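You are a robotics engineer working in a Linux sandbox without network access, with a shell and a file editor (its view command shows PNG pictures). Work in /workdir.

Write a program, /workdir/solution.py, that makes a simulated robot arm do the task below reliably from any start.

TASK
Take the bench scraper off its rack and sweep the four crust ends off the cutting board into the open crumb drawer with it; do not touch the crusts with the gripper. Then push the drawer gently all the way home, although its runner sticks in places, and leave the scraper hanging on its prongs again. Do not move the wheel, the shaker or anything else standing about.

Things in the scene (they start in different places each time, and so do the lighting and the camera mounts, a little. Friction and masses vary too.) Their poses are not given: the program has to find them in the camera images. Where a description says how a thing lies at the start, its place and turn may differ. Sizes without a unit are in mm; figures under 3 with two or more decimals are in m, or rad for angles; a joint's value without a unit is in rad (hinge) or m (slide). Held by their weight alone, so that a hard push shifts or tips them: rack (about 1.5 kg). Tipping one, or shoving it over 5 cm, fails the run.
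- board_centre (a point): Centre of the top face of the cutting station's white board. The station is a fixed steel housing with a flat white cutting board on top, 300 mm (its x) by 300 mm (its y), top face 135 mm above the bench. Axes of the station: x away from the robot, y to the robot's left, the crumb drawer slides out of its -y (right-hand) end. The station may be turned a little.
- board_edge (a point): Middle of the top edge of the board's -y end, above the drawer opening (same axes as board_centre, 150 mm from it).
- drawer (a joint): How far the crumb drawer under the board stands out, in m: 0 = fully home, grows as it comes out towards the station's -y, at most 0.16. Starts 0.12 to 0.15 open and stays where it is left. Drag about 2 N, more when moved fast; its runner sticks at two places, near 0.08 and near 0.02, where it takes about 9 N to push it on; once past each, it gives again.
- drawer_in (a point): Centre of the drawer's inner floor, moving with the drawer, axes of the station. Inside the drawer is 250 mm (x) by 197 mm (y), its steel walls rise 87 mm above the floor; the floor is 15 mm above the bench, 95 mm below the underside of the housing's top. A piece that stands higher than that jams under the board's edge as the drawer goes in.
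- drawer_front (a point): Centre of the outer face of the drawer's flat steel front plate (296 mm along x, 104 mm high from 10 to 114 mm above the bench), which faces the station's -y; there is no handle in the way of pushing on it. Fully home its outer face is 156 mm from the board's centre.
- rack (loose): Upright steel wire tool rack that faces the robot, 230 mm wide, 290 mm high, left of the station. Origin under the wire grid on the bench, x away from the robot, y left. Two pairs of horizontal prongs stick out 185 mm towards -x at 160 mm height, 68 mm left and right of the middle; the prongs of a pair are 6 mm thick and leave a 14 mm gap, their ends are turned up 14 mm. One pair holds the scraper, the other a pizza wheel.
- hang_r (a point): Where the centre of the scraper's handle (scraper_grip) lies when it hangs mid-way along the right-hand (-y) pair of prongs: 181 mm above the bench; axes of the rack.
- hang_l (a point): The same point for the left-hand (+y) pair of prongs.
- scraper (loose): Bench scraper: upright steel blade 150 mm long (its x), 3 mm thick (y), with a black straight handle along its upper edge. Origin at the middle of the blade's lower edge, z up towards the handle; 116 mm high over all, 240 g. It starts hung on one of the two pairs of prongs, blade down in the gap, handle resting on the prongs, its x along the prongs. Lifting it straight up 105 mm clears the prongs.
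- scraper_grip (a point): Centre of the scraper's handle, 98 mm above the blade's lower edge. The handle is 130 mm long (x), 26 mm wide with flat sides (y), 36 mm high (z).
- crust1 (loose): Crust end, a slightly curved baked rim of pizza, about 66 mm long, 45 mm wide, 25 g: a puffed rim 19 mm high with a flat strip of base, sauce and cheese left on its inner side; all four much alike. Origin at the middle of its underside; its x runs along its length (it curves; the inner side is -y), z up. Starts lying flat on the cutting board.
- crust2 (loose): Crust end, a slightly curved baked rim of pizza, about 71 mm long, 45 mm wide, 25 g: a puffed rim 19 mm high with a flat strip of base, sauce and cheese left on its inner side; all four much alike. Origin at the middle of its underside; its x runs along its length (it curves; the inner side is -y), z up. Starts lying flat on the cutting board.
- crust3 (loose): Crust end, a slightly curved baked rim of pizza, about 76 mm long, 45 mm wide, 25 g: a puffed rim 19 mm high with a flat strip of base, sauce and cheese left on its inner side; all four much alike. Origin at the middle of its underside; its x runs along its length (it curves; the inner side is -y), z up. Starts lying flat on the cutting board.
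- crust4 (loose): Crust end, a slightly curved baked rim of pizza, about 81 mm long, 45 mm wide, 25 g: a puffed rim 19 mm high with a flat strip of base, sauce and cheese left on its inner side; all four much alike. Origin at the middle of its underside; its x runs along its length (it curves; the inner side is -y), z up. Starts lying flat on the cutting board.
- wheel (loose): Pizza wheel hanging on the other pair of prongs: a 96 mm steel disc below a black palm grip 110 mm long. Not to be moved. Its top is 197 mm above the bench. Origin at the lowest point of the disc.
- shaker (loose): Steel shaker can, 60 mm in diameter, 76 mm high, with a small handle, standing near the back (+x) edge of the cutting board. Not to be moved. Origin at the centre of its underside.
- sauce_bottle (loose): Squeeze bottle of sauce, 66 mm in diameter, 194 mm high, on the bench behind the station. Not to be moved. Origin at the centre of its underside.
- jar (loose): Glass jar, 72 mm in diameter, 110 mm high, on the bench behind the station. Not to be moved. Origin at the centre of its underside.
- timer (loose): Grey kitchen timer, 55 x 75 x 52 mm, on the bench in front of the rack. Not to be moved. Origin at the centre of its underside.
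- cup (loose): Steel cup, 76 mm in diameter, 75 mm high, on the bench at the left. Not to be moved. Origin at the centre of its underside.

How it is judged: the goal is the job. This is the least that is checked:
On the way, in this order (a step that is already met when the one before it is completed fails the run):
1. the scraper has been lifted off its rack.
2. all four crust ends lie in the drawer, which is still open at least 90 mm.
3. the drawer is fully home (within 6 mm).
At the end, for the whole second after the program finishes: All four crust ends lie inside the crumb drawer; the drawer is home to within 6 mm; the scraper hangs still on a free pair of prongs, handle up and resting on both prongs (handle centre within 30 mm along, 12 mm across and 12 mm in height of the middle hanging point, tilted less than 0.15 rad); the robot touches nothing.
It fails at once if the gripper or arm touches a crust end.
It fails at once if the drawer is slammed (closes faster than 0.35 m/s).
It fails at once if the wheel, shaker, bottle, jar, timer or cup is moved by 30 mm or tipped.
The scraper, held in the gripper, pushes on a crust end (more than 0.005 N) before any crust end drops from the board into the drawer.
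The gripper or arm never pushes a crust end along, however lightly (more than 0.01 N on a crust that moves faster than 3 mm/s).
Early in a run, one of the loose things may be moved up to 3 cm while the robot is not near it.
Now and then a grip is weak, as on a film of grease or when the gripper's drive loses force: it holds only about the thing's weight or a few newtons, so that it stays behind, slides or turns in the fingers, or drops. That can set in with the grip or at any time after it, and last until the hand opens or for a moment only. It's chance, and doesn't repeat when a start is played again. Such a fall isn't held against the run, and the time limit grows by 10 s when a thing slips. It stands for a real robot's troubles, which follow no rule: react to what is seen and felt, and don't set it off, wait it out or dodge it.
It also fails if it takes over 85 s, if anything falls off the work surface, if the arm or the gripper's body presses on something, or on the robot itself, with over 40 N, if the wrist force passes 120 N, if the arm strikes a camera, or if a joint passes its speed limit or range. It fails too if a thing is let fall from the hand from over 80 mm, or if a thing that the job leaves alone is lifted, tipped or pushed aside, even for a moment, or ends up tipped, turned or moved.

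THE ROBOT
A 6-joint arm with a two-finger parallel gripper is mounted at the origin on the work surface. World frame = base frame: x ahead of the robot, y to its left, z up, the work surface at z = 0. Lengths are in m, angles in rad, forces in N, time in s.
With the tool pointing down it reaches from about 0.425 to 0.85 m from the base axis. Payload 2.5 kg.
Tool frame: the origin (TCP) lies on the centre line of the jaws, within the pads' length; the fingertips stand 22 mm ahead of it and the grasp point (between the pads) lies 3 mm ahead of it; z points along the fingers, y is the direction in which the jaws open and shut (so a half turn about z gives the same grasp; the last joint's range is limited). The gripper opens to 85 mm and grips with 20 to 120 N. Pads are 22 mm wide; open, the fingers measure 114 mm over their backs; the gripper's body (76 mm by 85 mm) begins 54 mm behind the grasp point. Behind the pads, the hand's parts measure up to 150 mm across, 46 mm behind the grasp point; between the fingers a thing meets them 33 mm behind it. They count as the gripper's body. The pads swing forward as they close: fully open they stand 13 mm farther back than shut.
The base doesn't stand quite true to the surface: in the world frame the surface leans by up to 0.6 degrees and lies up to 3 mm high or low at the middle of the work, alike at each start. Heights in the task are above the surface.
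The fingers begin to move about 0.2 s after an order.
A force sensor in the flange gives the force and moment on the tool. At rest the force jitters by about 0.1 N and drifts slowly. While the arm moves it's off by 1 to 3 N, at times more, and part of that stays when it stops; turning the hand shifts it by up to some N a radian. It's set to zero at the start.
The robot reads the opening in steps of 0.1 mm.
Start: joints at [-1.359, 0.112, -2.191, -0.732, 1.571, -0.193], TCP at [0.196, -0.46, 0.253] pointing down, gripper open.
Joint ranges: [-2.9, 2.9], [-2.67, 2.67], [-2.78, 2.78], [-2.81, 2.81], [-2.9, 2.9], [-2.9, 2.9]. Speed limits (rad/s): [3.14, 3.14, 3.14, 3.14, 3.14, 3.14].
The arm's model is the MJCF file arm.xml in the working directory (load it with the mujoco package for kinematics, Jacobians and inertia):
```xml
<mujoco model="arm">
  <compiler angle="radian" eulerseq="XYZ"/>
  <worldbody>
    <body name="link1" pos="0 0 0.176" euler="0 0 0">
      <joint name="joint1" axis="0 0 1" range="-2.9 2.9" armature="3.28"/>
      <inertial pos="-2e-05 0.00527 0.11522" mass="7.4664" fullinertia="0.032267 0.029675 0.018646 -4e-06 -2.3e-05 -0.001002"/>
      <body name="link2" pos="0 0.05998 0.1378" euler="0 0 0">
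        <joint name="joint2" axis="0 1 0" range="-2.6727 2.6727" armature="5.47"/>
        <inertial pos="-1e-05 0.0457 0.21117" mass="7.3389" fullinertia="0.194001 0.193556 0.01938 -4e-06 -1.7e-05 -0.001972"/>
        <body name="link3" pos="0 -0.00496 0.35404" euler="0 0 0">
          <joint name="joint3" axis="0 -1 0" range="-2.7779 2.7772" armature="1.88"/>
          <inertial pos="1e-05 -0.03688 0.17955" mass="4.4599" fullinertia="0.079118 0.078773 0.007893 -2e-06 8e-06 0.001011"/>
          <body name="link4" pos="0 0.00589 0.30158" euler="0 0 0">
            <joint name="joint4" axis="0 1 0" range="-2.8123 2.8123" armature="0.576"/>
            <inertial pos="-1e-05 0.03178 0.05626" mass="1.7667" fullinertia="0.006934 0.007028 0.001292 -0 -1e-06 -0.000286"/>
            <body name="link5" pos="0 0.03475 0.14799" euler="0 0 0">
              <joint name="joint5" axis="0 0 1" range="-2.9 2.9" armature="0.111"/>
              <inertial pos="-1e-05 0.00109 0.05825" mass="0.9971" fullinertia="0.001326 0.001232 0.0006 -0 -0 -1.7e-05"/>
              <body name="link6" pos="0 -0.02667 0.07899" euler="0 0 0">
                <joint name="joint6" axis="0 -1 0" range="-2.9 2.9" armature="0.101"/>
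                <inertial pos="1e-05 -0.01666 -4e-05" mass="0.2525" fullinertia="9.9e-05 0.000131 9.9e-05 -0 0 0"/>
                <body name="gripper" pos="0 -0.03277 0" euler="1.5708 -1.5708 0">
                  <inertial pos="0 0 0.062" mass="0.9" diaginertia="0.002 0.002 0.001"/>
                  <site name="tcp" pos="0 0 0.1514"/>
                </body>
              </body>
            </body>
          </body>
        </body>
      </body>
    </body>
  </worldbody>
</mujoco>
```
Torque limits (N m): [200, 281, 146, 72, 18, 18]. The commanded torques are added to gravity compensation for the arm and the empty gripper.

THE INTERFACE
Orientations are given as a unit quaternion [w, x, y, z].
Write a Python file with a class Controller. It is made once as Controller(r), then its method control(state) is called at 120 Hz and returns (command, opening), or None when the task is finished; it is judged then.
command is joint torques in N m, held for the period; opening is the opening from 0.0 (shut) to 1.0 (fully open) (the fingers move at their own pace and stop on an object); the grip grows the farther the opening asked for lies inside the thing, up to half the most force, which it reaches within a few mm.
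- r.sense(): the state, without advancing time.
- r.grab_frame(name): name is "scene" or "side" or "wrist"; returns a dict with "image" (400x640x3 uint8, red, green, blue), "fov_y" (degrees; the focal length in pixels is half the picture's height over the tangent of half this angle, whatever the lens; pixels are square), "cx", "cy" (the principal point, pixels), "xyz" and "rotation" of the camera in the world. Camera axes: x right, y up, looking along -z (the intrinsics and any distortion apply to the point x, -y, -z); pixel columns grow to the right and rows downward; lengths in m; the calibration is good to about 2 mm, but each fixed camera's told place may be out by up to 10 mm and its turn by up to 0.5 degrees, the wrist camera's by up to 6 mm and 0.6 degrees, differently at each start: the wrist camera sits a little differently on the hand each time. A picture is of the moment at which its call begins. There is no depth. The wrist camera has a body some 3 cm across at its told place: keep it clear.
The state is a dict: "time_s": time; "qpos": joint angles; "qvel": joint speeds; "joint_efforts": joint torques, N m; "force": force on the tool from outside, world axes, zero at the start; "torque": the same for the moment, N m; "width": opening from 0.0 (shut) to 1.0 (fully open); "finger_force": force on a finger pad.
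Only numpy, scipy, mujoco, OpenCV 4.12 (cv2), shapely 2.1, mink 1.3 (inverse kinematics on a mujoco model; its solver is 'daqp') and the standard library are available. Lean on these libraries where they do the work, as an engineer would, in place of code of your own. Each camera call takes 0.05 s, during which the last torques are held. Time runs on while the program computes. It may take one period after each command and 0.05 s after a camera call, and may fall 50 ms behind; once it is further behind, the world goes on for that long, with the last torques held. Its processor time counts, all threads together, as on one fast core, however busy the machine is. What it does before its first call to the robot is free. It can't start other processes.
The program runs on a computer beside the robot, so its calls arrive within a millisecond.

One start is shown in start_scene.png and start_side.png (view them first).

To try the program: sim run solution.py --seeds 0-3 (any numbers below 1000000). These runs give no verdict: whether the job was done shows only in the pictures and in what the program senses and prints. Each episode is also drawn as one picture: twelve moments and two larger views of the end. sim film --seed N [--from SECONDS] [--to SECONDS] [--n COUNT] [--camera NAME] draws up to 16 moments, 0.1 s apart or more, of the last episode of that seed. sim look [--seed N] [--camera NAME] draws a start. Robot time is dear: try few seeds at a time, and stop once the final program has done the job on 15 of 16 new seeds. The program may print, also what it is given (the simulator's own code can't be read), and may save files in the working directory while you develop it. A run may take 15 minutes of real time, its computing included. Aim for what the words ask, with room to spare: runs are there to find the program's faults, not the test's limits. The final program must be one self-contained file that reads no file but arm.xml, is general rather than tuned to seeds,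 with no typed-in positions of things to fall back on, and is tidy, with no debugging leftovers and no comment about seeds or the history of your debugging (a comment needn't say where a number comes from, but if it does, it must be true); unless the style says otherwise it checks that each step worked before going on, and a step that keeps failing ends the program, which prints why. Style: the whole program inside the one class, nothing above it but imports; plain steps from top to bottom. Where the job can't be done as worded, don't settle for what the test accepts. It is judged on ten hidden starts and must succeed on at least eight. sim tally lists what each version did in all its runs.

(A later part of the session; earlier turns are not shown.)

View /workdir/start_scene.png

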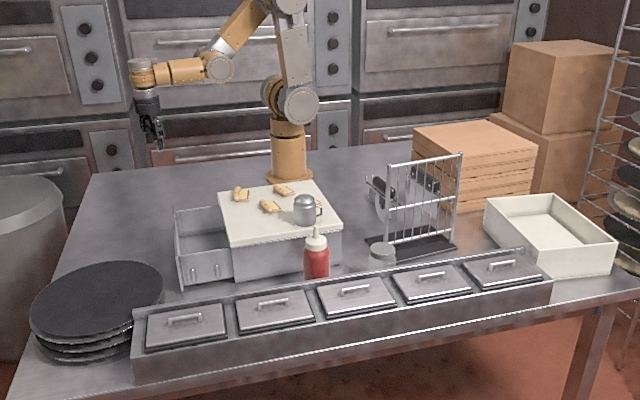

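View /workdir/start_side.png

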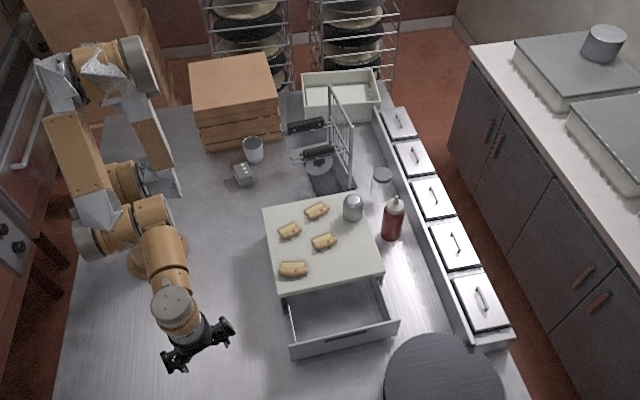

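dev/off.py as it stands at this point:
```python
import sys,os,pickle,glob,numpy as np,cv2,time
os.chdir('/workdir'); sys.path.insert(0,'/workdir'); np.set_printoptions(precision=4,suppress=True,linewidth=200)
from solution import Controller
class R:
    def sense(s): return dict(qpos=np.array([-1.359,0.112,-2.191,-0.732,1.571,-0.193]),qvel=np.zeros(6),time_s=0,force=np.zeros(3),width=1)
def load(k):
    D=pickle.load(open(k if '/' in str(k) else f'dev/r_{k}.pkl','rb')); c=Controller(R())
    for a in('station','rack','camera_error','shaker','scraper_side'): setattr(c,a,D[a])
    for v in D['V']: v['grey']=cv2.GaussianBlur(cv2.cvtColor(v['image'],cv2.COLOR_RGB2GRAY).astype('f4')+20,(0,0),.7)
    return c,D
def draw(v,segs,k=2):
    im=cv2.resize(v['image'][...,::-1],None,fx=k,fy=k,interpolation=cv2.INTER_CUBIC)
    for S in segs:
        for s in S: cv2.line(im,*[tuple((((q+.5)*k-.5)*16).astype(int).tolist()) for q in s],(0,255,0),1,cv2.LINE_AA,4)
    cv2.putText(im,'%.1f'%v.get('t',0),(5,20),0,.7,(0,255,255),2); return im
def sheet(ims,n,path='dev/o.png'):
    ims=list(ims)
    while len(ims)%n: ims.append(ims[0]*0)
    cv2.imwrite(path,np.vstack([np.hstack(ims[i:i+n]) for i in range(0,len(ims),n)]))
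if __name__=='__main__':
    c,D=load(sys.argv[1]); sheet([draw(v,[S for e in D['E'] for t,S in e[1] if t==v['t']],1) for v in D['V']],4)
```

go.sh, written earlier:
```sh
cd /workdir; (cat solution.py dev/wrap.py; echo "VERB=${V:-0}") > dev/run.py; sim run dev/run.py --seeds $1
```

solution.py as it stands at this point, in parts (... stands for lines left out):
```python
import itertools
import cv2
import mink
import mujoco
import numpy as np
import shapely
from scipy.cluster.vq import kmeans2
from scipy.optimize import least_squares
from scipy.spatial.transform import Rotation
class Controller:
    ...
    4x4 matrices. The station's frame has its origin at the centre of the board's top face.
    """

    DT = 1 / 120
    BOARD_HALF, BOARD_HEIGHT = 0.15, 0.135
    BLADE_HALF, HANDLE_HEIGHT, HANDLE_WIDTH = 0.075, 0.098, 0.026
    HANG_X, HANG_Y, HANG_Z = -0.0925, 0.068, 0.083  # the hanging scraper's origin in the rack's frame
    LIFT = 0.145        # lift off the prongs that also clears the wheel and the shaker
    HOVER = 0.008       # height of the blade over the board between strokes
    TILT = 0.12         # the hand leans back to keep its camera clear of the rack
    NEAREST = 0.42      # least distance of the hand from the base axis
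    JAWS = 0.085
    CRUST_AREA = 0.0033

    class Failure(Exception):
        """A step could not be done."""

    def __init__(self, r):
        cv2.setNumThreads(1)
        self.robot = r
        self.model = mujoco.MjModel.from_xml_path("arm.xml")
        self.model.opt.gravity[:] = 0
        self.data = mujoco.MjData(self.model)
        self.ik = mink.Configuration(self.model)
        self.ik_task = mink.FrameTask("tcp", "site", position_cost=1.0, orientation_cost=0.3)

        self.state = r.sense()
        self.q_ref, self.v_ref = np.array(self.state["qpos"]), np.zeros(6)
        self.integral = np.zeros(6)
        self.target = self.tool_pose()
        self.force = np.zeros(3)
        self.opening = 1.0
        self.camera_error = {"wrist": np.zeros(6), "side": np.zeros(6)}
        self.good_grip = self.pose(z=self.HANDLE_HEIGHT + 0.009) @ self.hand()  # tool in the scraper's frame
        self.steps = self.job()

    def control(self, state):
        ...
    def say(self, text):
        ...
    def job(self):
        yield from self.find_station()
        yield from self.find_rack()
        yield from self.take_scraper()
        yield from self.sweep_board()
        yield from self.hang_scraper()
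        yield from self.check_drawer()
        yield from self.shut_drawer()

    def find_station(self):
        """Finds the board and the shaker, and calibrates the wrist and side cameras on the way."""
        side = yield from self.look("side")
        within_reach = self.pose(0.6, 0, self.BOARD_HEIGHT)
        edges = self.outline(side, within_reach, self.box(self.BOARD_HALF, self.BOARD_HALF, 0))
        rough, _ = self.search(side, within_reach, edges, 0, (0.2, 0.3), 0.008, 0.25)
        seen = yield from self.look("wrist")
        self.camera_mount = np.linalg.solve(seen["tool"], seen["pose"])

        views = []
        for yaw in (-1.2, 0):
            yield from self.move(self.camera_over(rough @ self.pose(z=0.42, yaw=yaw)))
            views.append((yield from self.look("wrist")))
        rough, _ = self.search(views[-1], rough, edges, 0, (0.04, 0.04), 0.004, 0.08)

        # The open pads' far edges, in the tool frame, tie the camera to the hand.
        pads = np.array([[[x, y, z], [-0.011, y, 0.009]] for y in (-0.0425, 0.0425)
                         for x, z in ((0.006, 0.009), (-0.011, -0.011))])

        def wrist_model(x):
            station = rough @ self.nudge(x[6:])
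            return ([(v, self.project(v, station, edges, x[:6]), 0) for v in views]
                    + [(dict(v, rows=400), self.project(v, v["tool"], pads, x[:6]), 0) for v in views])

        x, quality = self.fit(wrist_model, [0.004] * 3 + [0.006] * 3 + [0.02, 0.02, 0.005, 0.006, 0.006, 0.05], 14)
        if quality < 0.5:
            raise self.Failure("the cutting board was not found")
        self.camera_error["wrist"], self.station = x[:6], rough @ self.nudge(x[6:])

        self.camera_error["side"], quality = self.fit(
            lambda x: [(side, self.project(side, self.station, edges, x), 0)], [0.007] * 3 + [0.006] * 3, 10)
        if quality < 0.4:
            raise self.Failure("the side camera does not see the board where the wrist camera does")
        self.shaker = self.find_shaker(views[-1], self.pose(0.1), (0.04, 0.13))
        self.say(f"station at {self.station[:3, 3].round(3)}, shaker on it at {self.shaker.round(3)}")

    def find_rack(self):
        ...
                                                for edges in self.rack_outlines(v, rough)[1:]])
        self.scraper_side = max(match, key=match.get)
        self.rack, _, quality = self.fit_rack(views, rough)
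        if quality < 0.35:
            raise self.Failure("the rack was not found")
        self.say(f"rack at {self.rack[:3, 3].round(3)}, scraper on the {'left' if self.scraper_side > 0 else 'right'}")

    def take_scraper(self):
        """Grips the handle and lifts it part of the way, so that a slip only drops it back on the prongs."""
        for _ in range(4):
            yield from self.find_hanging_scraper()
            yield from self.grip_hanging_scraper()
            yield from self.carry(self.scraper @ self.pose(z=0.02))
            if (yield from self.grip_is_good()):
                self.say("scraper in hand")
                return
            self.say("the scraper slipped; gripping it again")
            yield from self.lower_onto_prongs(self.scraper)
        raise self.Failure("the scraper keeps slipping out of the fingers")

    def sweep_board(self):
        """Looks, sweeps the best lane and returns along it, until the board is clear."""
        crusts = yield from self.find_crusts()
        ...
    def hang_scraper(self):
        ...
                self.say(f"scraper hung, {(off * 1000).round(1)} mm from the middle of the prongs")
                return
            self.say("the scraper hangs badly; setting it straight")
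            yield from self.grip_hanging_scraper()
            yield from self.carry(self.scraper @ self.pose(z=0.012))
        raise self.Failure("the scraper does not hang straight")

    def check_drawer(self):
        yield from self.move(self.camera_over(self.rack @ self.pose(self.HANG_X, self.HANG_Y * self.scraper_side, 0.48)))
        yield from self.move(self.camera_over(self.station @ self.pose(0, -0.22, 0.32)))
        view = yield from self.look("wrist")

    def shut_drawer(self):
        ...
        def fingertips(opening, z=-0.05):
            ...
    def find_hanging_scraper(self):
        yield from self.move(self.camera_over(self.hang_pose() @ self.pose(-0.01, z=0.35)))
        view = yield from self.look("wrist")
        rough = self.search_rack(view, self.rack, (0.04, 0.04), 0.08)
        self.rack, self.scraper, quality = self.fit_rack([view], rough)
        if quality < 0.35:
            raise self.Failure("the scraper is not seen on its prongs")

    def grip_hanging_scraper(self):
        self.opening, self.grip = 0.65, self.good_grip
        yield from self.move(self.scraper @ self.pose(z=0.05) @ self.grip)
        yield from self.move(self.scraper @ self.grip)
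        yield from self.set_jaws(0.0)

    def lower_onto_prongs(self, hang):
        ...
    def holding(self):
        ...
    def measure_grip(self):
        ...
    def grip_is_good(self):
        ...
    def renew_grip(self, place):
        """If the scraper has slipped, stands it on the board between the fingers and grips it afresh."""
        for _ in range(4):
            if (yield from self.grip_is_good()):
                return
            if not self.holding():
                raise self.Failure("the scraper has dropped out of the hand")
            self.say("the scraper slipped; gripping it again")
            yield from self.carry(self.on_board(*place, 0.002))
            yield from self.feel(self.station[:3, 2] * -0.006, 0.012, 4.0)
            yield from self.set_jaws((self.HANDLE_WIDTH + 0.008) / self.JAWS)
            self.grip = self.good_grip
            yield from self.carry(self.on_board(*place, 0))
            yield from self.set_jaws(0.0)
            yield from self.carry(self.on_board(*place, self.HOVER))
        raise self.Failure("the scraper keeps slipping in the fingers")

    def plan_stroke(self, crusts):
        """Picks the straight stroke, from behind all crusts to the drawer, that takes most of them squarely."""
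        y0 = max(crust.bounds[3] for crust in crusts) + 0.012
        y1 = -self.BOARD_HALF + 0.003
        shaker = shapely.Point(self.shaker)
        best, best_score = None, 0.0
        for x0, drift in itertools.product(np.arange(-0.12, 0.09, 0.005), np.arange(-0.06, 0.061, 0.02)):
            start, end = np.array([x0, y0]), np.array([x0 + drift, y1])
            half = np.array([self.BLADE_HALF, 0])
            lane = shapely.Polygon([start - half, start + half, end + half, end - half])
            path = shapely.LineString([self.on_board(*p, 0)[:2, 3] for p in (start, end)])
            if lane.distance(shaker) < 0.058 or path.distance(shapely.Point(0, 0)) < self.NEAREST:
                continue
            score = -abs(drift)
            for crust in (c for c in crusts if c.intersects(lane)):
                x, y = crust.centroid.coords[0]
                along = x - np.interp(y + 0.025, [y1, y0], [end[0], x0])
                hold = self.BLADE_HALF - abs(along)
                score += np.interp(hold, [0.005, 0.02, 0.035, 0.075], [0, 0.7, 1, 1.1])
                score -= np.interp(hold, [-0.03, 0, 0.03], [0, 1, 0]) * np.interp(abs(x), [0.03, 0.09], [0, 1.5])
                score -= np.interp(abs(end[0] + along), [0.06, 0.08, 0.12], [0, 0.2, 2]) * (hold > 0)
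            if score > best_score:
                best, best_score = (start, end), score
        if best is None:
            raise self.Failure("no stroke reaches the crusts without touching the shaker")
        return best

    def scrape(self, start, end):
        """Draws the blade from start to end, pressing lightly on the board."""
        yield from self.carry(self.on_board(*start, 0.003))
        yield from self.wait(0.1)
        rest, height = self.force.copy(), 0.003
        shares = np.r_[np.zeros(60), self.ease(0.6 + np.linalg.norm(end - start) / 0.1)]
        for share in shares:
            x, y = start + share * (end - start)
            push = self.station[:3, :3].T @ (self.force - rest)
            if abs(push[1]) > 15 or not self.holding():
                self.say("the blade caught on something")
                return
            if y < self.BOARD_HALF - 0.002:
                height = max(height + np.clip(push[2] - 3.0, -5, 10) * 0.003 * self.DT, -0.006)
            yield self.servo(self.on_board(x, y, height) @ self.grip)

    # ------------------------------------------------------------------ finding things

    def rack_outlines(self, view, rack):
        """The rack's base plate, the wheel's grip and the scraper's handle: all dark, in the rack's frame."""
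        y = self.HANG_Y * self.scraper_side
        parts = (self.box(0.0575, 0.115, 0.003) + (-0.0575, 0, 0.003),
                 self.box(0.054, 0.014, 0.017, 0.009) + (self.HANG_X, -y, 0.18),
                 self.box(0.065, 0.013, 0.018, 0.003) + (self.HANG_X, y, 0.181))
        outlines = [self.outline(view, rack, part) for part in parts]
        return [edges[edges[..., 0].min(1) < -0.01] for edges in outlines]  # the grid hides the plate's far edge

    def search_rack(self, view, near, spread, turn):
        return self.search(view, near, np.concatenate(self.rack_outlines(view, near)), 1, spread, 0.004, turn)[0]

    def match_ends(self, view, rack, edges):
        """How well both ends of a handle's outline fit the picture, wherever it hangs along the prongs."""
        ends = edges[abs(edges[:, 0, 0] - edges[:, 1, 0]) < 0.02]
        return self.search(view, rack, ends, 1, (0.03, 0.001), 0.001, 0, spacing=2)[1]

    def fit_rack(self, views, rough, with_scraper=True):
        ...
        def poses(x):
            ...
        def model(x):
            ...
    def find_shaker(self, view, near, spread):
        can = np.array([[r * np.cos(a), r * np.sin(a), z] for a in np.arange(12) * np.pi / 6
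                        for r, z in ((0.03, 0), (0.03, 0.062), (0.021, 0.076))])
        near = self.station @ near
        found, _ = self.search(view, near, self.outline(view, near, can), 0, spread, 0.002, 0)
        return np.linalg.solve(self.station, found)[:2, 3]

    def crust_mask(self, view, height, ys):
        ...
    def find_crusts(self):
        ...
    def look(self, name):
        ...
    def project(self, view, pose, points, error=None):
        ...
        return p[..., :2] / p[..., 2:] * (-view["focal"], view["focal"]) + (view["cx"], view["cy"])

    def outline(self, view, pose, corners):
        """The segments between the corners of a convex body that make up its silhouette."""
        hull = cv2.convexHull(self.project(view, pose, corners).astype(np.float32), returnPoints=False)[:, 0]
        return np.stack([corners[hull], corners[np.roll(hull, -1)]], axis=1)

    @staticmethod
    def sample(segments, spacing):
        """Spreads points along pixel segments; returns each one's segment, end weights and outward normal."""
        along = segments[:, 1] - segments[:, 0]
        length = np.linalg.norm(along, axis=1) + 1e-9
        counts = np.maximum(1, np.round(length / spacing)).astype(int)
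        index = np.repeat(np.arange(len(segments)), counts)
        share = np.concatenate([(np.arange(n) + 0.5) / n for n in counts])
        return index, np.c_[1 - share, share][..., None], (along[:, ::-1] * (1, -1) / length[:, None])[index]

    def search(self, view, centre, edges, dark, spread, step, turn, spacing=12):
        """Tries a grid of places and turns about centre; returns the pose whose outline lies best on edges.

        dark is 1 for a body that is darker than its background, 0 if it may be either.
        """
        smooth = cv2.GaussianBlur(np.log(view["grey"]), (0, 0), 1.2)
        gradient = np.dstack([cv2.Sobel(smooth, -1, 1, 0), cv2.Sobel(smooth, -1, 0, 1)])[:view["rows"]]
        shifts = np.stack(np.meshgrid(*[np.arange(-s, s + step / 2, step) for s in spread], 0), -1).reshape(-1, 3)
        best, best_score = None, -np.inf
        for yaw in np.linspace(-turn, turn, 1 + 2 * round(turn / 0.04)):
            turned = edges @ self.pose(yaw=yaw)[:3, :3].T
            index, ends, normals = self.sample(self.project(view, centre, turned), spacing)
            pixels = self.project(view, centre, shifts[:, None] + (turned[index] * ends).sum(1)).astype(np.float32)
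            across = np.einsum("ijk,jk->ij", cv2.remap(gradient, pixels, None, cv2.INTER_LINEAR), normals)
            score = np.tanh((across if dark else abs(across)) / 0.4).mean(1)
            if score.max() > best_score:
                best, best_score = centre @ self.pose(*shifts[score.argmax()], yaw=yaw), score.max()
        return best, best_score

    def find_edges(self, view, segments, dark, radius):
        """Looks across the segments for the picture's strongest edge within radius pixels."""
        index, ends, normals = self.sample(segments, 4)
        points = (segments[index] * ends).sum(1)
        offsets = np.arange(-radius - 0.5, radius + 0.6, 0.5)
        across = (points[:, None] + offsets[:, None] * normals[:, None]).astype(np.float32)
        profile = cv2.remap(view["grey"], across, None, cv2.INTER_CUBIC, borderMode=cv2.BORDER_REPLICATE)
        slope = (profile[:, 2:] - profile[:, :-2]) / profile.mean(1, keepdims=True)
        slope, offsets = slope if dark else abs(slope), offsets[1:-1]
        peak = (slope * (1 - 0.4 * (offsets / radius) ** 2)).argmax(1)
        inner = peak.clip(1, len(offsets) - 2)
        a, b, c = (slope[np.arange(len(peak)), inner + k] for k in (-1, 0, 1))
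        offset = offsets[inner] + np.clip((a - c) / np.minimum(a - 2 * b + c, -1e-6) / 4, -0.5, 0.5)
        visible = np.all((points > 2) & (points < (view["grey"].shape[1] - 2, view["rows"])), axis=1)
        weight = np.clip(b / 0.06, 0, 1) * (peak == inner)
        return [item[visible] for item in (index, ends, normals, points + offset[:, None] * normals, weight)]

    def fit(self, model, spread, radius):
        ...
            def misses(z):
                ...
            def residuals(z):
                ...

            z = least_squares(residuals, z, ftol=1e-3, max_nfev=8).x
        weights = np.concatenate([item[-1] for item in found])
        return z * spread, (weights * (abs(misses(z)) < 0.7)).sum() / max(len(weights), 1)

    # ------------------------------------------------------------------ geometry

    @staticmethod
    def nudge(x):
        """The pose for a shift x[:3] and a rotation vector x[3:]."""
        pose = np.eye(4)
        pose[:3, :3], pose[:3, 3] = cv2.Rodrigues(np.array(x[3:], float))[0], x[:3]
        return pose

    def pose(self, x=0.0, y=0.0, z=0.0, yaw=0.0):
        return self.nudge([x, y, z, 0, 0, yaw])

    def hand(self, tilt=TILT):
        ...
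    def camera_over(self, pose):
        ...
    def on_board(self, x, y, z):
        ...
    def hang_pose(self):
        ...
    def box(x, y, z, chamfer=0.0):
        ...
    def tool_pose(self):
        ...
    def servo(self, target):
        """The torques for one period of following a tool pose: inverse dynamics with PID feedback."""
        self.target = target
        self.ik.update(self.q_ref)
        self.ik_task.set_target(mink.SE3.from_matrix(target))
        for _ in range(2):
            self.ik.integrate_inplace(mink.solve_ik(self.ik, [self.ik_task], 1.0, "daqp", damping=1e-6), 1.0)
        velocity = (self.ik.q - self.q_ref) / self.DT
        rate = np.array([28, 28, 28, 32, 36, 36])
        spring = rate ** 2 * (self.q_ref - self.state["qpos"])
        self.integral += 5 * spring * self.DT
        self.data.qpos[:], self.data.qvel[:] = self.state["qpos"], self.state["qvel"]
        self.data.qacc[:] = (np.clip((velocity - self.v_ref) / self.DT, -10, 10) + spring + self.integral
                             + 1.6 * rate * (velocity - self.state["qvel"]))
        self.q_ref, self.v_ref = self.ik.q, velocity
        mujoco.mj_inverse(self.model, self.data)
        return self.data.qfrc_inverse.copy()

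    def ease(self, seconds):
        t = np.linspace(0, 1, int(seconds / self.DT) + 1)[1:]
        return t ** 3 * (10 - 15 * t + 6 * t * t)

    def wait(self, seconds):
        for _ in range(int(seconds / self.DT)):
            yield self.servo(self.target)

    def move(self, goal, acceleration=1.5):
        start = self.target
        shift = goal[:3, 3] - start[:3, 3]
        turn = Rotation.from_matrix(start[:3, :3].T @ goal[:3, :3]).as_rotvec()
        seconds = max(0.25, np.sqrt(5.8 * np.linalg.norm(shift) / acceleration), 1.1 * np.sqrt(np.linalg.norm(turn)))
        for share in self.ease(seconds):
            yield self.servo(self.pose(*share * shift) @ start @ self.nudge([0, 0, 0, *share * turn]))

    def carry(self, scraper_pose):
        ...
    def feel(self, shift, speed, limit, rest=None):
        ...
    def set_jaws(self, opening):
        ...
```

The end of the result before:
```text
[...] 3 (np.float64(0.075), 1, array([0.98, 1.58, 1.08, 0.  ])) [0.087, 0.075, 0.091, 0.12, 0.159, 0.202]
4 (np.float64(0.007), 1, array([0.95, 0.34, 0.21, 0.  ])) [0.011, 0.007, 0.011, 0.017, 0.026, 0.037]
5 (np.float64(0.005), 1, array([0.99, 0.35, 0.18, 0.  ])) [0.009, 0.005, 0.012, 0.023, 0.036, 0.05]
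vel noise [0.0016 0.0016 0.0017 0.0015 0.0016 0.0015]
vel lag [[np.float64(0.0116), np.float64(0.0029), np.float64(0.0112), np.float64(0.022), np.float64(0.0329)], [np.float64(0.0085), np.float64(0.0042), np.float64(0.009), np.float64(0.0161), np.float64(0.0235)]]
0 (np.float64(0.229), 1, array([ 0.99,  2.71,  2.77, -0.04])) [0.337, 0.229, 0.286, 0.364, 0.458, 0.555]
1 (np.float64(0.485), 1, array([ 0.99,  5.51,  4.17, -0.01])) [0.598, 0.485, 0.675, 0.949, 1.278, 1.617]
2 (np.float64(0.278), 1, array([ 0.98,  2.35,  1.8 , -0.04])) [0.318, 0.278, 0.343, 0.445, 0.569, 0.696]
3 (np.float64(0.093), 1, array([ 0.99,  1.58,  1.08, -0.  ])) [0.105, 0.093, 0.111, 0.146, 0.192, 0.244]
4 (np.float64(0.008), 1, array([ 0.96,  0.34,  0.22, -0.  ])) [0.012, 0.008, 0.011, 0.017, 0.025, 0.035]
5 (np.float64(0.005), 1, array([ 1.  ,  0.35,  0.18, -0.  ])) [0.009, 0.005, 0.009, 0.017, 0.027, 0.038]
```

```bash
cd /workdir; cat > dev/t10.py <<'E'
from off import *
c,D=load(472); L=D['L']
for i in np.where((L[:,0]>7.85)&(L[:,0]<8.33))[0]: print(L[i,0].round(3),((L[i,1:7]-L[i-1,7:13])*1e3).round(2),(np.diff(L[i-1:i+1,7:13],axis=0)[0]*120).round(3),L[i,15].round(1))
import mujoco
c.data.qpos[:]=L[i,1:7]; mujoco.mj_forward(c.model,c.data); M=np.zeros((6,6))
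for j in range(6): mujoco.mj_mulM(c.model,c.data,M[j],np.eye(6)[j])
print(M)
E
python dev/t10.py
```

```text
7.858 [ 0.05  0.39  0.08 -1.25  0.8  -0.34] [ 0. -0.  0.  0.  0.  0.] 1.2
7.867 [ 0.04  0.4   0.07 -1.24  0.81 -0.32] [ 0. -0.  0.  0.  0.  0.] 1.2
7.875 [ 0.05  0.37  0.05 -1.25  0.76 -0.32] [ 0.  0.  0. -0.  0.  0.] 0.8
7.883 [ 0.03  0.4   0.09 -1.22  0.8  -0.34] [ 0.    -0.001  0.     0.001 -0.     0.   ] 1.3
7.892 [ 0.05  0.41  0.12 -1.26  0.81 -0.32] [ 0.    -0.005  0.001  0.006 -0.     0.   ] 1.2
7.9 [ 0.06  0.41  0.08 -1.27  0.79 -0.3 ] [ 0.    -0.014  0.003  0.016 -0.     0.   ] 1.0
7.908 [ 0.06  0.53  0.05 -1.41  0.79 -0.33] [ 0.    -0.025  0.005  0.03  -0.     0.   ] 0.8
7.917 [ 0.02  0.68 -0.02 -1.65  0.8  -0.32] [ 0.    -0.039  0.008  0.047 -0.     0.   ] -0.2
7.925 [ 0.04  0.92 -0.16 -1.89  0.82 -0.34] [ 0.    -0.055  0.012  0.067 -0.     0.   ] -1.0
7.933 [ 0.03  1.1  -0.37 -2.04  0.82 -0.34] [ 0.    -0.073  0.016  0.088 -0.     0.   ] -2.1
7.942 [-0.04  1.39 -0.7  -2.18  0.8  -0.35] [ 0.    -0.091  0.02   0.11  -0.     0.   ] -3.1
7.95 [-0.07  1.55 -1.07 -2.18  0.89 -0.31] [ 0.    -0.109  0.024  0.133 -0.     0.   ] -4.0
7.958 [-0.1   1.69 -1.5  -2.07  0.93 -0.31] [ 0.    -0.128  0.028  0.156 -0.     0.   ] -4.8
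7.967 [-0.16  1.81 -1.93 -1.97  1.01 -0.33] [ 0.    -0.146  0.032  0.179 -0.     0.   ] -5.4
7.975 [-0.18  1.86 -2.32 -1.76  0.97 -0.37] [ 0.    -0.163  0.037  0.2   -0.     0.   ] -6.0
7.983 [-0.17  1.86 -2.65 -1.61  0.73 -0.36] [ 0.    -0.179  0.041  0.22  -0.     0.   ] -6.4
7.992 [-0.18  1.78 -2.97 -1.46  0.43 -0.38] [ 0.    -0.194  0.045  0.239 -0.     0.   ] -6.8
8.0 [-0.19  1.66 -3.04 -1.38  0.33 -0.38] [ 0.    -0.207  0.049  0.256 -0.     0.   ] -6.7
8.008 [-0.18  1.41 -3.09 -1.34  0.42 -0.39] [ 0.    -0.218  0.052  0.27  -0.     0.   ] -6.7
8.017 [-0.19  1.15 -2.97 -1.41  0.48 -0.39] [ 0.    -0.226  0.055  0.282 -0.     0.   ] -6.4
8.025 [-0.18  0.81 -2.72 -1.5   0.51 -0.43] [ 0.    -0.233  0.058  0.291 -0.     0.   ] -6.6
8.033 [-0.15  0.49 -2.37 -1.74  0.48 -0.42] [ 0.    -0.237  0.06   0.297 -0.     0.   ] -5.7
8.042 [-0.17  0.11 -1.97 -1.98  0.49 -0.36] [ 0.001 -0.239  0.062  0.301 -0.     0.001] -5.0
8.05 [-0.12 -0.29 -1.51 -2.23  0.46 -0.42] [ 0.001 -0.238  0.063  0.301 -0.     0.001] -4.5
8.058 [-0.1  -0.68 -1.01 -2.52  0.48 -0.43] [ 0.    -0.236  0.063  0.299 -0.     0.   ] -3.6
8.067 [-0.07 -1.01 -0.57 -2.77  0.44 -0.4 ] [ 0.    -0.23   0.063  0.293 -0.     0.   ] -2.2
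8.075 [-0.07 -1.28 -0.14 -2.99  0.47 -0.43] [ 0.    -0.223  0.062  0.284 -0.     0.   ] -1.8
8.083 [-0.01 -1.48  0.18 -3.18  0.45 -0.41] [ 0.    -0.213  0.06   0.273 -0.     0.   ] -0.8
8.092 [-0.02 -1.56  0.42 -3.31  0.44 -0.42] [ 0.    -0.202  0.058  0.259 -0.     0.   ] -0.0
8.1 [-0.03 -1.58  0.59 -3.37  0.42 -0.43] [ 0.    -0.188  0.055  0.243 -0.     0.   ] 0.2
8.108 [-0.05 -1.49  0.65 -3.31  0.43 -0.47] [ 0.    -0.174  0.051  0.225 -0.     0.   ] 0.1
8.117 [ 0.   -1.3   0.63 -3.23  0.43 -0.42] [ 0.    -0.158  0.047  0.204 -0.     0.   ] 0.0
8.125 [-0.02 -1.04  0.51 -3.02  0.42 -0.45] [ 0.    -0.141  0.042  0.183 -0.     0.   ] -0.2
8.133 [-0.01 -0.65  0.3  -2.82  0.44 -0.43] [ 0.    -0.123  0.037  0.16  -0.     0.   ] -1.1
8.142 [-0.03 -0.27  0.02 -2.5   0.48 -0.46] [ 0.    -0.105  0.032  0.137 -0.     0.   ] -0.8
8.15 [-0.01  0.2  -0.29 -2.19  0.45 -0.45] [ 0.    -0.087  0.027  0.113 -0.     0.   ] -1.5
8.158 [-0.04  0.64 -0.68 -1.89  0.49 -0.46] [ 0.    -0.069  0.021  0.091 -0.     0.   ] -2.2
8.167 [-0.06  1.09 -1.05 -1.52  0.48 -0.43] [ 0.    -0.053  0.016  0.069 -0.     0.   ] -2.5
8.175 [-0.05  1.47 -1.4  -1.24  0.45 -0.47] [ 0.    -0.037  0.012  0.049 -0.     0.   ] -3.0
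8.183 [-0.08  1.83 -1.72 -0.92  0.49 -0.46] [ 0.    -0.024  0.007  0.031 -0.     0.   ] -3.5
8.192 [-0.1   2.11 -1.98 -0.65  0.5  -0.45] [ 0.    -0.013  0.004  0.017 -0.     0.   ] -3.7
8.2 [-0.12  2.32 -2.18 -0.42  0.48 -0.44] [ 0.    -0.005  0.002  0.007 -0.     0.   ] -4.2
8.208 [-0.14  2.44 -2.28 -0.21  0.47 -0.46] [ 0.    -0.001  0.     0.001 -0.     0.   ] -4.1
8.217 [-0.15  2.54 -2.31 -0.11  0.51 -0.49] [0. 0. 0. 0. 0. 0.] -4.5
8.225 [-0.15  2.51 -2.27  0.    0.5  -0.45] [-0.  0. -0. -0.  0. -0.] -4.6
8.233 [-0.15  2.42 -2.17  0.11  0.55 -0.44] [-0.  0.  0.  0.  0. -0.] -4.6
8.242 [-0.16  2.24 -2.03  0.13  0.51 -0.44] [ 0. -0. -0.  0.  0.  0.] -4.7
8.25 [-0.2   1.95 -1.81  0.19  0.51 -0.45] [ 0.  0.  0. -0.  0.  0.] -4.5
8.258 [-0.22  1.61 -1.55  0.14  0.51 -0.46] [-0. -0.  0.  0.  0. -0.] -4.6
8.267 [-0.22  1.15 -1.24  0.11  0.47 -0.45] [-0.  0.  0.  0.  0. -0.] -4.4
8.275 [-0.18  0.71 -0.91 -0.03  0.44 -0.45] [ 0.  0.  0. -0.  0.  0.] -3.8
8.283 [-0.2   0.28 -0.54 -0.13  0.44 -0.46] [ 0. -0. -0. -0.  0.  0.] -3.5
8.292 [-0.19 -0.12 -0.12 -0.33  0.42 -0.45] [-0.  0.  0.  0.  0. -0.] -3.0
8.3 [-0.14 -0.45  0.24 -0.47  0.45 -0.43] [ 0. -0.  0.  0.  0.  0.] -2.4
8.308 [-0.12 -0.74  0.55 -0.63  0.45 -0.45] [-0.  0.  0.  0.  0. -0.] -1.7
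8.317 [-0.11 -0.94  0.81 -0.73  0.49 -0.46] [0. 0. 0. 0. 0. 0.] -1.4
8.325 [-0.08 -1.11  0.99 -0.8   0.46 -0.45] [-0.     0.001  0.    -0.001  0.    -0.   ] -1.1
[[ 5.4236 -0.1708 -0.092   0.0041  0.0784 -0.0011]
 [-0.1708  7.9823 -0.9581  0.3688  0.0036 -0.0001]
 [-0.092  -0.9581  2.8546 -0.2637 -0.0023  0.0001]
 [ 0.0041  0.3688 -0.2637  0.7075  0.0013 -0.0001]
 [ 0.0784  0.0036 -0.0023  0.0013  0.1274  0.    ]
 [-0.0011 -0.0001  0.0001 -0.0001  0.      0.1021]]
```

```bash
cd /workdir; cat > dev/p3.py <<'E'
import numpy as np, pickle, mujoco
class Controller:
    def __init__(s,r):
        s.m=mujoco.MjModel.from_xml_path('arm.xml'); s.m.opt.gravity[:]=0; s.d=mujoco.MjData(s.m); s.q0=r.sense()['qpos'].copy(); s.L=[]; s.rng=np.random.default_rng(0); s.n=np.zeros(6)
    def control(s,st):
        t=st['time_s']
        if t>8:
            pickle.dump(np.array(s.L),open('dev/p3.pkl','wb')); return None
        A=np.array([1,-1,1,1,1,1])*.12; w=1.5
        qd=s.q0+A*(1-np.cos(w*t)); vd=A*w*np.sin(w*t)
        if len(s.L)%3==0: s.n=s.rng.normal(size=6)*1.2
        s.d.qpos[:]=st['qpos']; s.d.qvel[:]=st['qvel']; s.d.qacc[:]=100*(qd-st['qpos'])+16*(vd-st['qvel'])+s.n
        mujoco.mj_inverse(s.m,s.d); u=s.d.qfrc_inverse+np.array([2.7,5.4,2.35,1.58,.34,.35])*np.tanh(vd/.02)
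        s.L.append(np.r_[t,st['qpos'],st['qvel'],u,st['joint_efforts'],st['force']]); return u,1.0
E
sim run dev/p3.py --seeds 0; cat > dev/t11.py <<'E'
from off import *
import mujoco
from scipy.signal import csd
c=Controller(R()); L=pickle.load(open('dev/p3.pkl','rb')); q,v,u,ef=L[:,1:7],L[:,7:13],L[:,13:19],L[:,19:25]
a=np.diff(v,axis=0,append=v[-1:])*120; ID=[]
for i in range(len(L)):
    c.data.qpos[:]=q[i]; c.data.qvel[:]=v[i]; c.data.qacc[:]=a[i]; mujoco.mj_inverse(c.model,c.data); ID.append(c.data.qfrc_inverse.copy())
ID=np.array(ID); un=u-np.array([2.7,5.4,2.35,1.58,.34,.35])*np.tanh(v/.02)
for j in range(6):
    f,P=csd(un[:,j],ID[:,j],120,nperseg=120); _,Q=csd(un[:,j],un[:,j],120,nperseg=120); H=P/Q
    k=[2,3,4,5,6,8,10,12,15,20,25]; print(j,abs(H[k]).round(2),np.degrees(np.angle(H[k])).round())
E
python dev/t11.py
```

```text
seed 0: ran (9.31 s)
  peaks (forces smoothed over 0.04 s; joint_speed as a share of its limit): {'wrist_N': 2.67, 'joint_speed': 0.09}
seed 0 drawn, picture: /workdir/pics/film_19_0.png
1 run
0 [0.98 0.95 0.94 0.9  0.86 0.77 1.   1.38 1.5  1.35 1.44] [ 4.  3.  1.  3.  3. 21. 29. 23. 11.  6.  3.]
1 [0.91 0.94 0.9  0.86 0.76 1.08 1.27 1.38 1.57 1.5  1.52] [ 1.  3.  5.  6. 11. 36. 25. 13.  5.  6.  8.]
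2 [0.96 0.88 0.85 0.74 0.72 1.11 1.39 1.71 1.89 1.95 1.75] [ 1.  0.  3.  6. 15. 52. 35. 20. 18.  6.  0.]
3 [0.57 0.79 0.72 0.65 0.5  0.61 1.25 1.04 1.83 2.17 1.77] [-11.  -1.   4.   2.  -0.  14.   3.  19. -12.  -7.  -3.]
4 [0.51 0.65 0.79 0.8  0.68 0.86 0.95 1.24 1.03 1.5  1.23] [-2. -3. -4. -6.  0. 20. 25. 21. 11.  8. -7.]
5 [0.13 0.33 0.54 0.82 0.84 0.73 0.76 0.82 0.91 1.   0.96] [-39. -31. -12.   1.  -7.  -6.  -2.  -3.  -2.   2.  -2.]
```

```bash
cd /workdir; python - <<'E'
s=open('solution.py').read()
def rep(a,b,n=1):
    global s
    assert s.count(a)>=1,a
    s=s.replace(a,b)
def between(a,b,new):
    global s
    i=s.index(a); j=s.index(b,i); s=s[:i]+new+s[j:]
rep("LIFT = 0.145 ","LIFT = 0.15  ")
rep('''    def __init__(self, r):''','''    class Dropped(Exception):
        """The scraper has left the fingers."""

    def __init__(self, r):''')
rep("    CRUST_AREA = 0.0033\n","    CRUST_AREA = 0.0033\n    JOINT_FRICTION = np.array([2.7, 5.4, 2.35, 1.6, 0.34, 0.35])\n")
between("        yield from self.take_scraper()","        yield from self.check_drawer()",'''        for _ in range(4):
            try:
                yield from self.take_scraper()
                yield from self.sweep_board()
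                yield from self.hang_scraper()
            except self.Dropped:
                self.say("the scraper dropped; looking for it on the rack")
                yield from self.let_go()
            yield from self.find_hanging_scraper()
            if self.hangs_well() and not (yield from self.find_crusts()):
                break
        else:
            raise self.Failure("the board is not clear with the scraper back on its prongs after four tries")
''')
rep("        yield from self.find_rack()\n","        yield from self.find_rack()\n        yield from self.find_hanging_scraper()\n        yield from self.calibrate_side_camera()\n")
between("        self.camera_error[\"side\"], quality","        self.shaker =","\n"[:0])
rep("and calibrates the wrist and side cameras on the way","and calibrates the wrist camera on the way")
rep("self.search(side, within_reach, edges, 0,","self.search([(side, edges)], within_reach, 0,")
rep("self.search(views[-1], rough, edges, 0,","self.search([(views[-1], edges)], rough, 0,")
rep("self.search(view, near, np.concatenate(self.rack_outlines(view, near)), 1,","self.search([(view, np.concatenate(self.rack_outlines(view, near)))], near, 1,")
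rep("self.search(view, rack, ends, 1,","self.search([(view, ends)], rack, 1,")
rep("self.search(view, near, self.outline(view, near, can), 0,","self.search([(view, self.outline(view, near, can))], near, 0,")
between("    def take_scraper","    def check_drawer",'''    def calibrate_side_camera(self):
        """Corrects the side camera's pose by the board and the rack, as the wrist camera found them."""
        view = yield from self.look("side")
        board = self.outline(view, self.station, self.box(self.BOARD_HALF, self.BOARD_HALF, 0))
        handle = self.outline(view, self.scraper, self.handle() + (0, 0, self.HANDLE_HEIGHT))
        self.camera_error["side"], quality = self.fit(
            lambda x: [(view, self.project(view, self.station, board, x), 0),
                       (view, self.project(view, self.scraper, handle, x), 1)], [0.007] * 3 + [0.006] * 3, 10)
        if quality < 0.4:
            raise self.Failure("the side camera does not see the board where the wrist camera does")

    def take_scraper(self):
        """Grips the handle and lifts it part of the way, so that a slip only leaves it on the prongs."""
        for _ in range(4):
            self.opening, self.grip = 0.65, self.good_grip
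            yield from self.move(self.scraper @ self.pose(z=0.05) @ self.grip, self.scraper @ self.grip)
            yield from self.set_jaws(0.0)
            yield from self.carry(self.scraper @ self.pose(z=0.015))
            if (yield from self.grip_is_good()):
                self.say("scraper in hand")
                return
            self.say("the scraper slipped; gripping it again")
            yield from self.hang_scraper()
            yield from self.find_hanging_scraper()
        raise self.Failure("the scraper keeps slipping out of the fingers")

    def sweep_board(self):
        """Looks, sweeps the best lane and returns along it, until the board is clear."""
        aloft = self.HANG_Z + self.LIFT - self.BOARD_HEIGHT
        rest = None
        for _ in range(7):
            crusts = yield from self.find_crusts()
            if not crusts:
                break
            start, end = self.plan_stroke(crusts)
            self.say(f"{len(crusts)} on the board; sweeping from {start.round(3)} to {end.round(3)}")
            if rest is None:
                yield from self.carry(self.scraper @ self.pose(z=self.LIFT), self.on_board(*start, aloft),
                                      self.on_board(*start, 0.025))
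                yield from self.measure_grip()
            else:
                yield from self.carry(self.on_board(rest[0], start[1], self.HOVER))
                yield from self.carry(self.on_board(*start, self.HOVER))
            reached = yield from self.scrape(start, end)

            rest = start + (end - start) * max(0, (start[1] - 0.135) / (start[1] - end[1]))
            yield from self.carry(self.on_board(*reached, self.HOVER))
            if not self.gripping_firmly():
                yield from self.renew_grip(reached)
            yield from self.carry(self.on_board(*rest, self.HOVER))
            yield from self.renew_grip(rest)
        else:
            raise self.Failure("crusts are still on the board after seven strokes")
        if rest is not None:
            self.say("board clear")
            yield from self.carry(self.on_board(*rest, aloft), self.hang_pose() @ self.pose(z=self.LIFT))
            yield from self.enter_gap()

    def hang_scraper(self):
        """With the blade between the prongs, lowers the handle onto them and lets go."""
        yield from self.carry(self.hang_pose() @ self.pose(z=0.012))
        yield from self.feel(self.rack[:3, 2] * -0.018, 0.015, 4.0)
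        yield from self.let_go()

''')
between("    def grip_hanging_scraper","    def plan_stroke",'''    def hangs_well(self):
        off = np.linalg.solve(self.hang_pose(), self.scraper)[:3, 3]
        self.say(f"the scraper hangs {(off * 1000).round(1)} mm from the middle of its prongs")
        return np.all(abs(off) < (0.018, 0.005, 0.006))

    def enter_gap(self):
        """From above the prongs, looks at the rack again and lowers the blade in between them."""
        for _ in range(3):
            view = yield from self.measure_grip()
            self.rack, _, _ = self.fit_rack([view], self.rack, with_scraper=False)
            yield from self.carry(self.hang_pose() @ self.pose(z=0.105))
            if not (yield from self.feel(self.rack[:3, 2] * -0.035, 0.035, 5.0)):
                return
            self.say("the blade missed the gap")
            yield from self.carry(self.hang_pose() @ self.pose(z=self.LIFT))
        raise self.Failure("the blade does not go in between the prongs")

    def let_go(self):
        yield from self.set_jaws(0.65)
        self.opening = 1.0
        yield from self.move(self.pose(z=max(0.32 - self.target[2, 3], 0.0)) @ self.target)

    def gripping_firmly(self):
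        return self.state["finger_force"] > 35

    def check_holding(self):
        if abs(self.state["width"] * self.JAWS - self.HANDLE_WIDTH) > 0.006:
            raise self.Dropped

    def measure_grip(self):
        """Finds how the handle sits in the fingers: it can only slide and turn in the plane of the pads."""
        views = [(yield from self.look("wrist")), (yield from self.look("side"))]
        self.check_holding()
        upright = self.nudge([0, 0, self.HANDLE_HEIGHT, np.pi / 2, 0, 0])  # the pads' plane, through the handle
        plane = views[0]["tool"] @ np.linalg.inv(self.grip) @ upright
        corners = self.handle()[:, [0, 2, 1]]
        plane, _ = self.search([(v, self.outline(v, plane, corners)) for v in views], plane, 1,
                               (0.02, 0.024), 0.002, 0.24, spacing=5)
        sights = [(v, self.outline(v, plane, corners)) for v in views]
        x, _ = self.fit(lambda x: [(v, self.project(v, plane @ self.pose(*x[:3], yaw=x[3]), edges), 1)
                                   for v, edges in sights], [0.002, 0.002, 0.0003, 0.02], 3)
        scraper = plane @ self.pose(*x[:2], yaw=x[3]) @ np.linalg.inv(upright)
        self.grip = np.linalg.solve(scraper, views[0]["tool"])
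        return views[0]

    def grip_is_good(self):
        yield from self.measure_grip()
        slip = np.linalg.solve(self.good_grip, self.grip)
        return self.gripping_firmly() and np.linalg.norm(slip[:3, 3]) < 0.005 and abs(slip[0, 2]) < 0.06

    def renew_grip(self, place):
        """If the scraper has slipped, stands it on the board between the fingers and grips it afresh."""
        for _ in range(4):
            if (yield from self.grip_is_good()):
                return
            self.say("the scraper slipped; gripping it again")
            yield from self.carry(self.on_board(*place, 0.002))
            yield from self.feel(self.station[:3, 2] * -0.006, 0.012, 4.0)
            yield from self.set_jaws((self.HANDLE_WIDTH + 0.008) / self.JAWS)
            self.grip = self.good_grip
            yield from self.move(self.on_board(*place, 0) @ self.grip)
            yield from self.set_jaws(0.0)
            yield from self.carry(self.on_board(*place, self.HOVER))
        raise self.Failure("the scraper keeps slipping in the fingers")

''')
between("    def scrape(self","    # ------------------------------------------------------------------ finding",'''    def scrape(self, start, end):
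        """Draws the blade towards end, pressing lightly on the board; returns where it stopped."""
        yield from self.carry(self.on_board(*start, 0.003))
        yield from self.wait(0.15)
        rest, height = self.force.copy(), 0.003
        seconds = 0.6 + np.linalg.norm(end - start) / 0.1
        clock, pace = -0.5, 1.0
        while clock < seconds and pace > 0:
            x, y = start + self.ease(clock / seconds) * (end - start)
            push = self.station[:3, :3].T @ (self.force - rest)
            over_board = y < self.BOARD_HALF - 0.002
            if pace < 1 or abs(push[1]) > 12 or (y < 0.135 and not self.gripping_firmly()):
                pace -= self.DT / 0.2
            if over_board:
                height = max(height + np.clip(push[2] - 3.0, -5, 10) * 0.003 * self.DT, -0.006)
            clock += pace * self.DT
            yield self.servo(self.on_board(x, y, height) @ self.grip)
        return np.array([x, y])

''')
rep("self.box(0.065, 0.013, 0.018, 0.003) + (self.HANG_X","self.handle() + (self.HANG_X")
rep('''    @staticmethod
    def box(''','''    def handle(self):
        return self.box(0.065, 0.013, 0.018, 0.004)

    @staticmethod
    def box(''')
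between("    def search(self","    def find_edges",'''    def search(self, sights, centre, dark, spread, step, turn, spacing=12):
        """Tries a grid of places and turns about centre; returns the one that fits best, and its score.

        sights lists (view, outline). dark is 1 for a body darker than its background, 0 if it may be either.
        """
        shifts = np.stack(np.meshgrid(*[np.arange(-s, s + step / 2, step) for s in spread], 0), -1).reshape(-1, 3)
        yaws = np.linspace(-turn, turn, 1 + 2 * round(turn / 0.04))
        scores = np.zeros((len(yaws), len(shifts)))
        for view, edges in sights:
            smooth = cv2.GaussianBlur(np.log(view["grey"]), (0, 0), 1.2)
            gradient = np.dstack([cv2.Sobel(smooth, -1, 1, 0), cv2.Sobel(smooth, -1, 0, 1)])[:view["rows"]]
            for yaw, score in zip(yaws, scores):
                turned = edges @ self.pose(yaw=yaw)[:3, :3].T
                index, ends, normals = self.sample(self.project(view, centre, turned), spacing)
                points = shifts[:, None] + (turned[index] * ends).sum(1)
                pixels = self.project(view, centre, points).astype(np.float32)
                across = np.einsum("ijk,jk->ij", cv2.remap(gradient, pixels, None, cv2.INTER_LINEAR), normals)
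                score += np.tanh((across if dark else abs(across)) / 0.4).mean(1)
        i, j = np.unravel_index(scores.argmax(), scores.shape)
        return centre @ self.pose(*shifts[j], yaw=yaws[i]), scores[i, j]

''')
rep("return self.data.qfrc_inverse.copy()","return self.data.qfrc_inverse + 0.8 * self.JOINT_FRICTION * np.tanh(velocity / 0.01)")
between("    def ease(self","    def wait",'''    @staticmethod
    def ease(t):
        t = min(max(t, 0.0), 1.0)
        return t ** 3 * (10 - 15 * t + 6 * t * t)

''')
between("    def move(self","    def feel",'''    def move(self, *goals):
        """Moves the tool through the goals, rounding the corners, smoothly enough not to shake the arm."""
        start, legs, begin, end = self.target, [], 0.0, 0.0
        for a, b in itertools.pairwise((start, *goals)):
            shift = b[:3, 3] - a[:3, 3]
            turn = Rotation.from_matrix(a[:3, :3].T @ b[:3, :3]).as_rotvec()
            seconds = max(0.2, 2.4 * np.cbrt(np.linalg.norm(shift)), 1.3 * np.sqrt(np.linalg.norm(turn)))
            legs.append((begin, seconds, shift, turn))
            begin, end = begin + 0.62 * seconds, max(end, begin + seconds)
        for clock in np.arange(self.DT, end + self.DT, self.DT):
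            target = start
            for begin, seconds, shift, turn in legs:
                share = self.ease((clock - begin) / seconds)
                target = self.pose(*share * shift) @ target @ self.nudge([0, 0, 0, *share * turn])
            yield self.servo(target)

    def carry(self, *scraper_poses):
        yield from self.move(*[pose @ self.grip for pose in scraper_poses])
        self.check_holding()

''')
open('solution.py','w').write(s)
E
V=1 bash dev/go.sh 0,1
```

```text
seed 0: ran (51.08 s, 0.27 s of it while the program computed)
  peaks (forces smoothed over 0.04 s; joint_speed as a share of its limit): {'wrist_N': 42.63, 'joint_speed': 0.59}
  printed:
          fit t=4.0 q=0.89 cpu=0.04 [-1.8, 2.0, -3.1, 6.0, -8.0, -3.8, 5.5, -0.6, -8.4, 2.3, -9.9, -12.4]
      4.0 s  station at [ 0.534 -0.117  0.127], shaker on it at [0.11 0.01]
          fit t=7.3 q=0.56 cpu=0.04 [-0.8, -2.8, 0.6, 5.5, -0.5, 1.9, 0.6, 0.0]
          fit t=7.3 q=0.55 cpu=0.04 [0.0, 0.0, 0.2, -0.1, -0.5, 1.8, 0.5, 0.0]
      7.3 s  rack at [ 0.668  0.296 -0.006], scraper on the left
          fit t=8.5 q=0.48 cpu=0.04 [0.4, -1.1, 0.9, -3.5, -0.5, 1.5, 0.2, -0.1]
          fit t=8.6 q=0.90 cpu=0.02 [1.0, 4.2, 1.5, -4.6, -2.5, 4.3]
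          fit t=11.7 q=0.57 cpu=0.01 [-0.1, -1.5, 0.3, -8.6]
          t=11.7 grip: handle dx -2.2 dz -1.5 pitch 2.8 deg
     11.7 s  scraper in hand
     11.9 s  4 on the board; sweeping from [-0.05   0.144] to [-0.03  -0.147]
          fit t=15.0 q=0.60 cpu=0.02 [-2.4, -2.9, 0.3, -27.4]
          t=15.0 grip: handle dx -2.4 dz -4.6 pitch -2.5 deg
          fit t=22.3 q=0.59 cpu=0.01 [-0.6, 2.4, 0.4, -4.1]
          t=22.3 grip: handle dx -3.1 dz -4.3 pitch -2.3 deg
     22.3 s  the scraper slipped; gripping it again
          fit t=25.3 q=0.69 cpu=0.01 [-1.1, 0.1, 0.4, -1.6]
          t=25.3 grip: handle dx 2.9 dz -3.9 pitch 0.1 deg
     25.5 s  board clear
          fit t=28.2 q=0.60 cpu=0.01 [0.0, 3.1, 0.4, 2.8]
          t=28.2 grip: handle dx 2.9 dz -4.8 pitch -0.1 deg
          fit t=28.2 q=0.63 cpu=0.02 [-0.2, 0.4, 1.3, 1.4, -0.7, 0.0, 0.0, 0.0]
          fit t=35.4 q=0.60 cpu=0.04 [0.1, 1.0, 1.4, 4.0, -0.8, 2.1, -0.1, -0.0]
     35.4 s  the scraper hangs [ 2.1 -0.1 -0. ] mm from the middle of its prongs
     46.4 s  the drawer stopped 19 mm out
     48.1 s  the drawer stopped 19 mm out
     49.8 s  the drawer stopped 19 mm out
     49.8 s  giving up: the drawer does not go home
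    saved 472
seed 1: ran (41.61 s, 0.27 s of it while the program computed)
  peaks (forces smoothed over 0.04 s; joint_speed as a share of its limit): {'wrist_N': 3.74, 'joint_speed': 0.59}
  printed:
          fit t=4.0 q=0.91 cpu=0.04 [4.8, 0.9, -2.4, 6.4, -2.7, -0.9, 3.4, -5.6, -7.8, 1.4, -11.2, 7.5]
      4.0 s  station at [ 0.522 -0.113  0.127], shaker on it at [0.116 0.088]
          fit t=7.2 q=0.49 cpu=0.05 [3.0, -3.3, 0.2, -38.9, 0.3, -6.2, 0.2, -0.0]
          fit t=7.2 q=0.53 cpu=0.04 [-0.1, 1.6, -0.1, 4.3, -0.4, 0.7, -0.1, -0.0]
      7.2 s  rack at [ 0.649  0.216 -0.005], scraper on the right
          fit t=8.4 q=0.62 cpu=0.04 [-0.5, 1.0, 1.2, 1.2, -0.1, 0.9, -0.3, -0.1]
          fit t=8.6 q=0.89 cpu=0.01 [-2.3, 2.8, 3.1, 1.6, 0.3, 6.5]
          fit t=11.7 q=0.56 cpu=0.02 [-0.0, 6.9, 0.0, 13.1]
          t=11.7 grip: handle dx -2.0 dz -7.1 pitch -0.7 deg
     11.7 s  the scraper slipped; gripping it again
          fit t=16.4 q=0.67 cpu=0.03 [3.7, -0.6, 0.1, -5.9, -4.1, -1.5, -0.3, -0.1]
          fit t=19.5 q=0.58 cpu=0.02 [0.1, 6.7, -0.2, 12.0]
          t=19.5 grip: handle dx -1.9 dz -7.3 pitch -0.7 deg
     19.5 s  the scraper slipped; gripping it again
          fit t=24.3 q=0.61 cpu=0.03 [0.9, -0.0, -0.2, -1.4, -1.3, 4.6, -0.2, -0.1]
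          fit t=27.4 q=0.86 cpu=0.01 [-0.1, 0.3, -0.1, -10.1]
          t=27.4 grip: handle dx -2.1 dz -17.7 pitch 2.9 deg
     27.4 s  the scraper slipped; gripping it again
          fit t=32.3 q=0.60 cpu=0.03 [-4.6, 0.5, -0.1, 4.2, -0.5, 4.2, 0.1, -0.1]
          fit t=35.4 q=0.41 cpu=0.02 [0.3, 0.1, -0.6, 2.4]
          t=35.4 grip: handle dx -1.7 dz -15.9 pitch -0.1 deg
     35.4 s  the scraper slipped; gripping it again
          fit t=40.3 q=0.65 cpu=0.04 [3.7, -0.5, 0.2, -5.3, -4.4, -1.6, -0.1, -0.0]
     40.3 s  giving up: the scraper keeps slipping out of the fingers
    saved 96323
seed 0 drawn, picture: /workdir/pics/film_21_0.png
seed 1 drawn, picture: /workdir/pics/film_21_1.png
2 run
```

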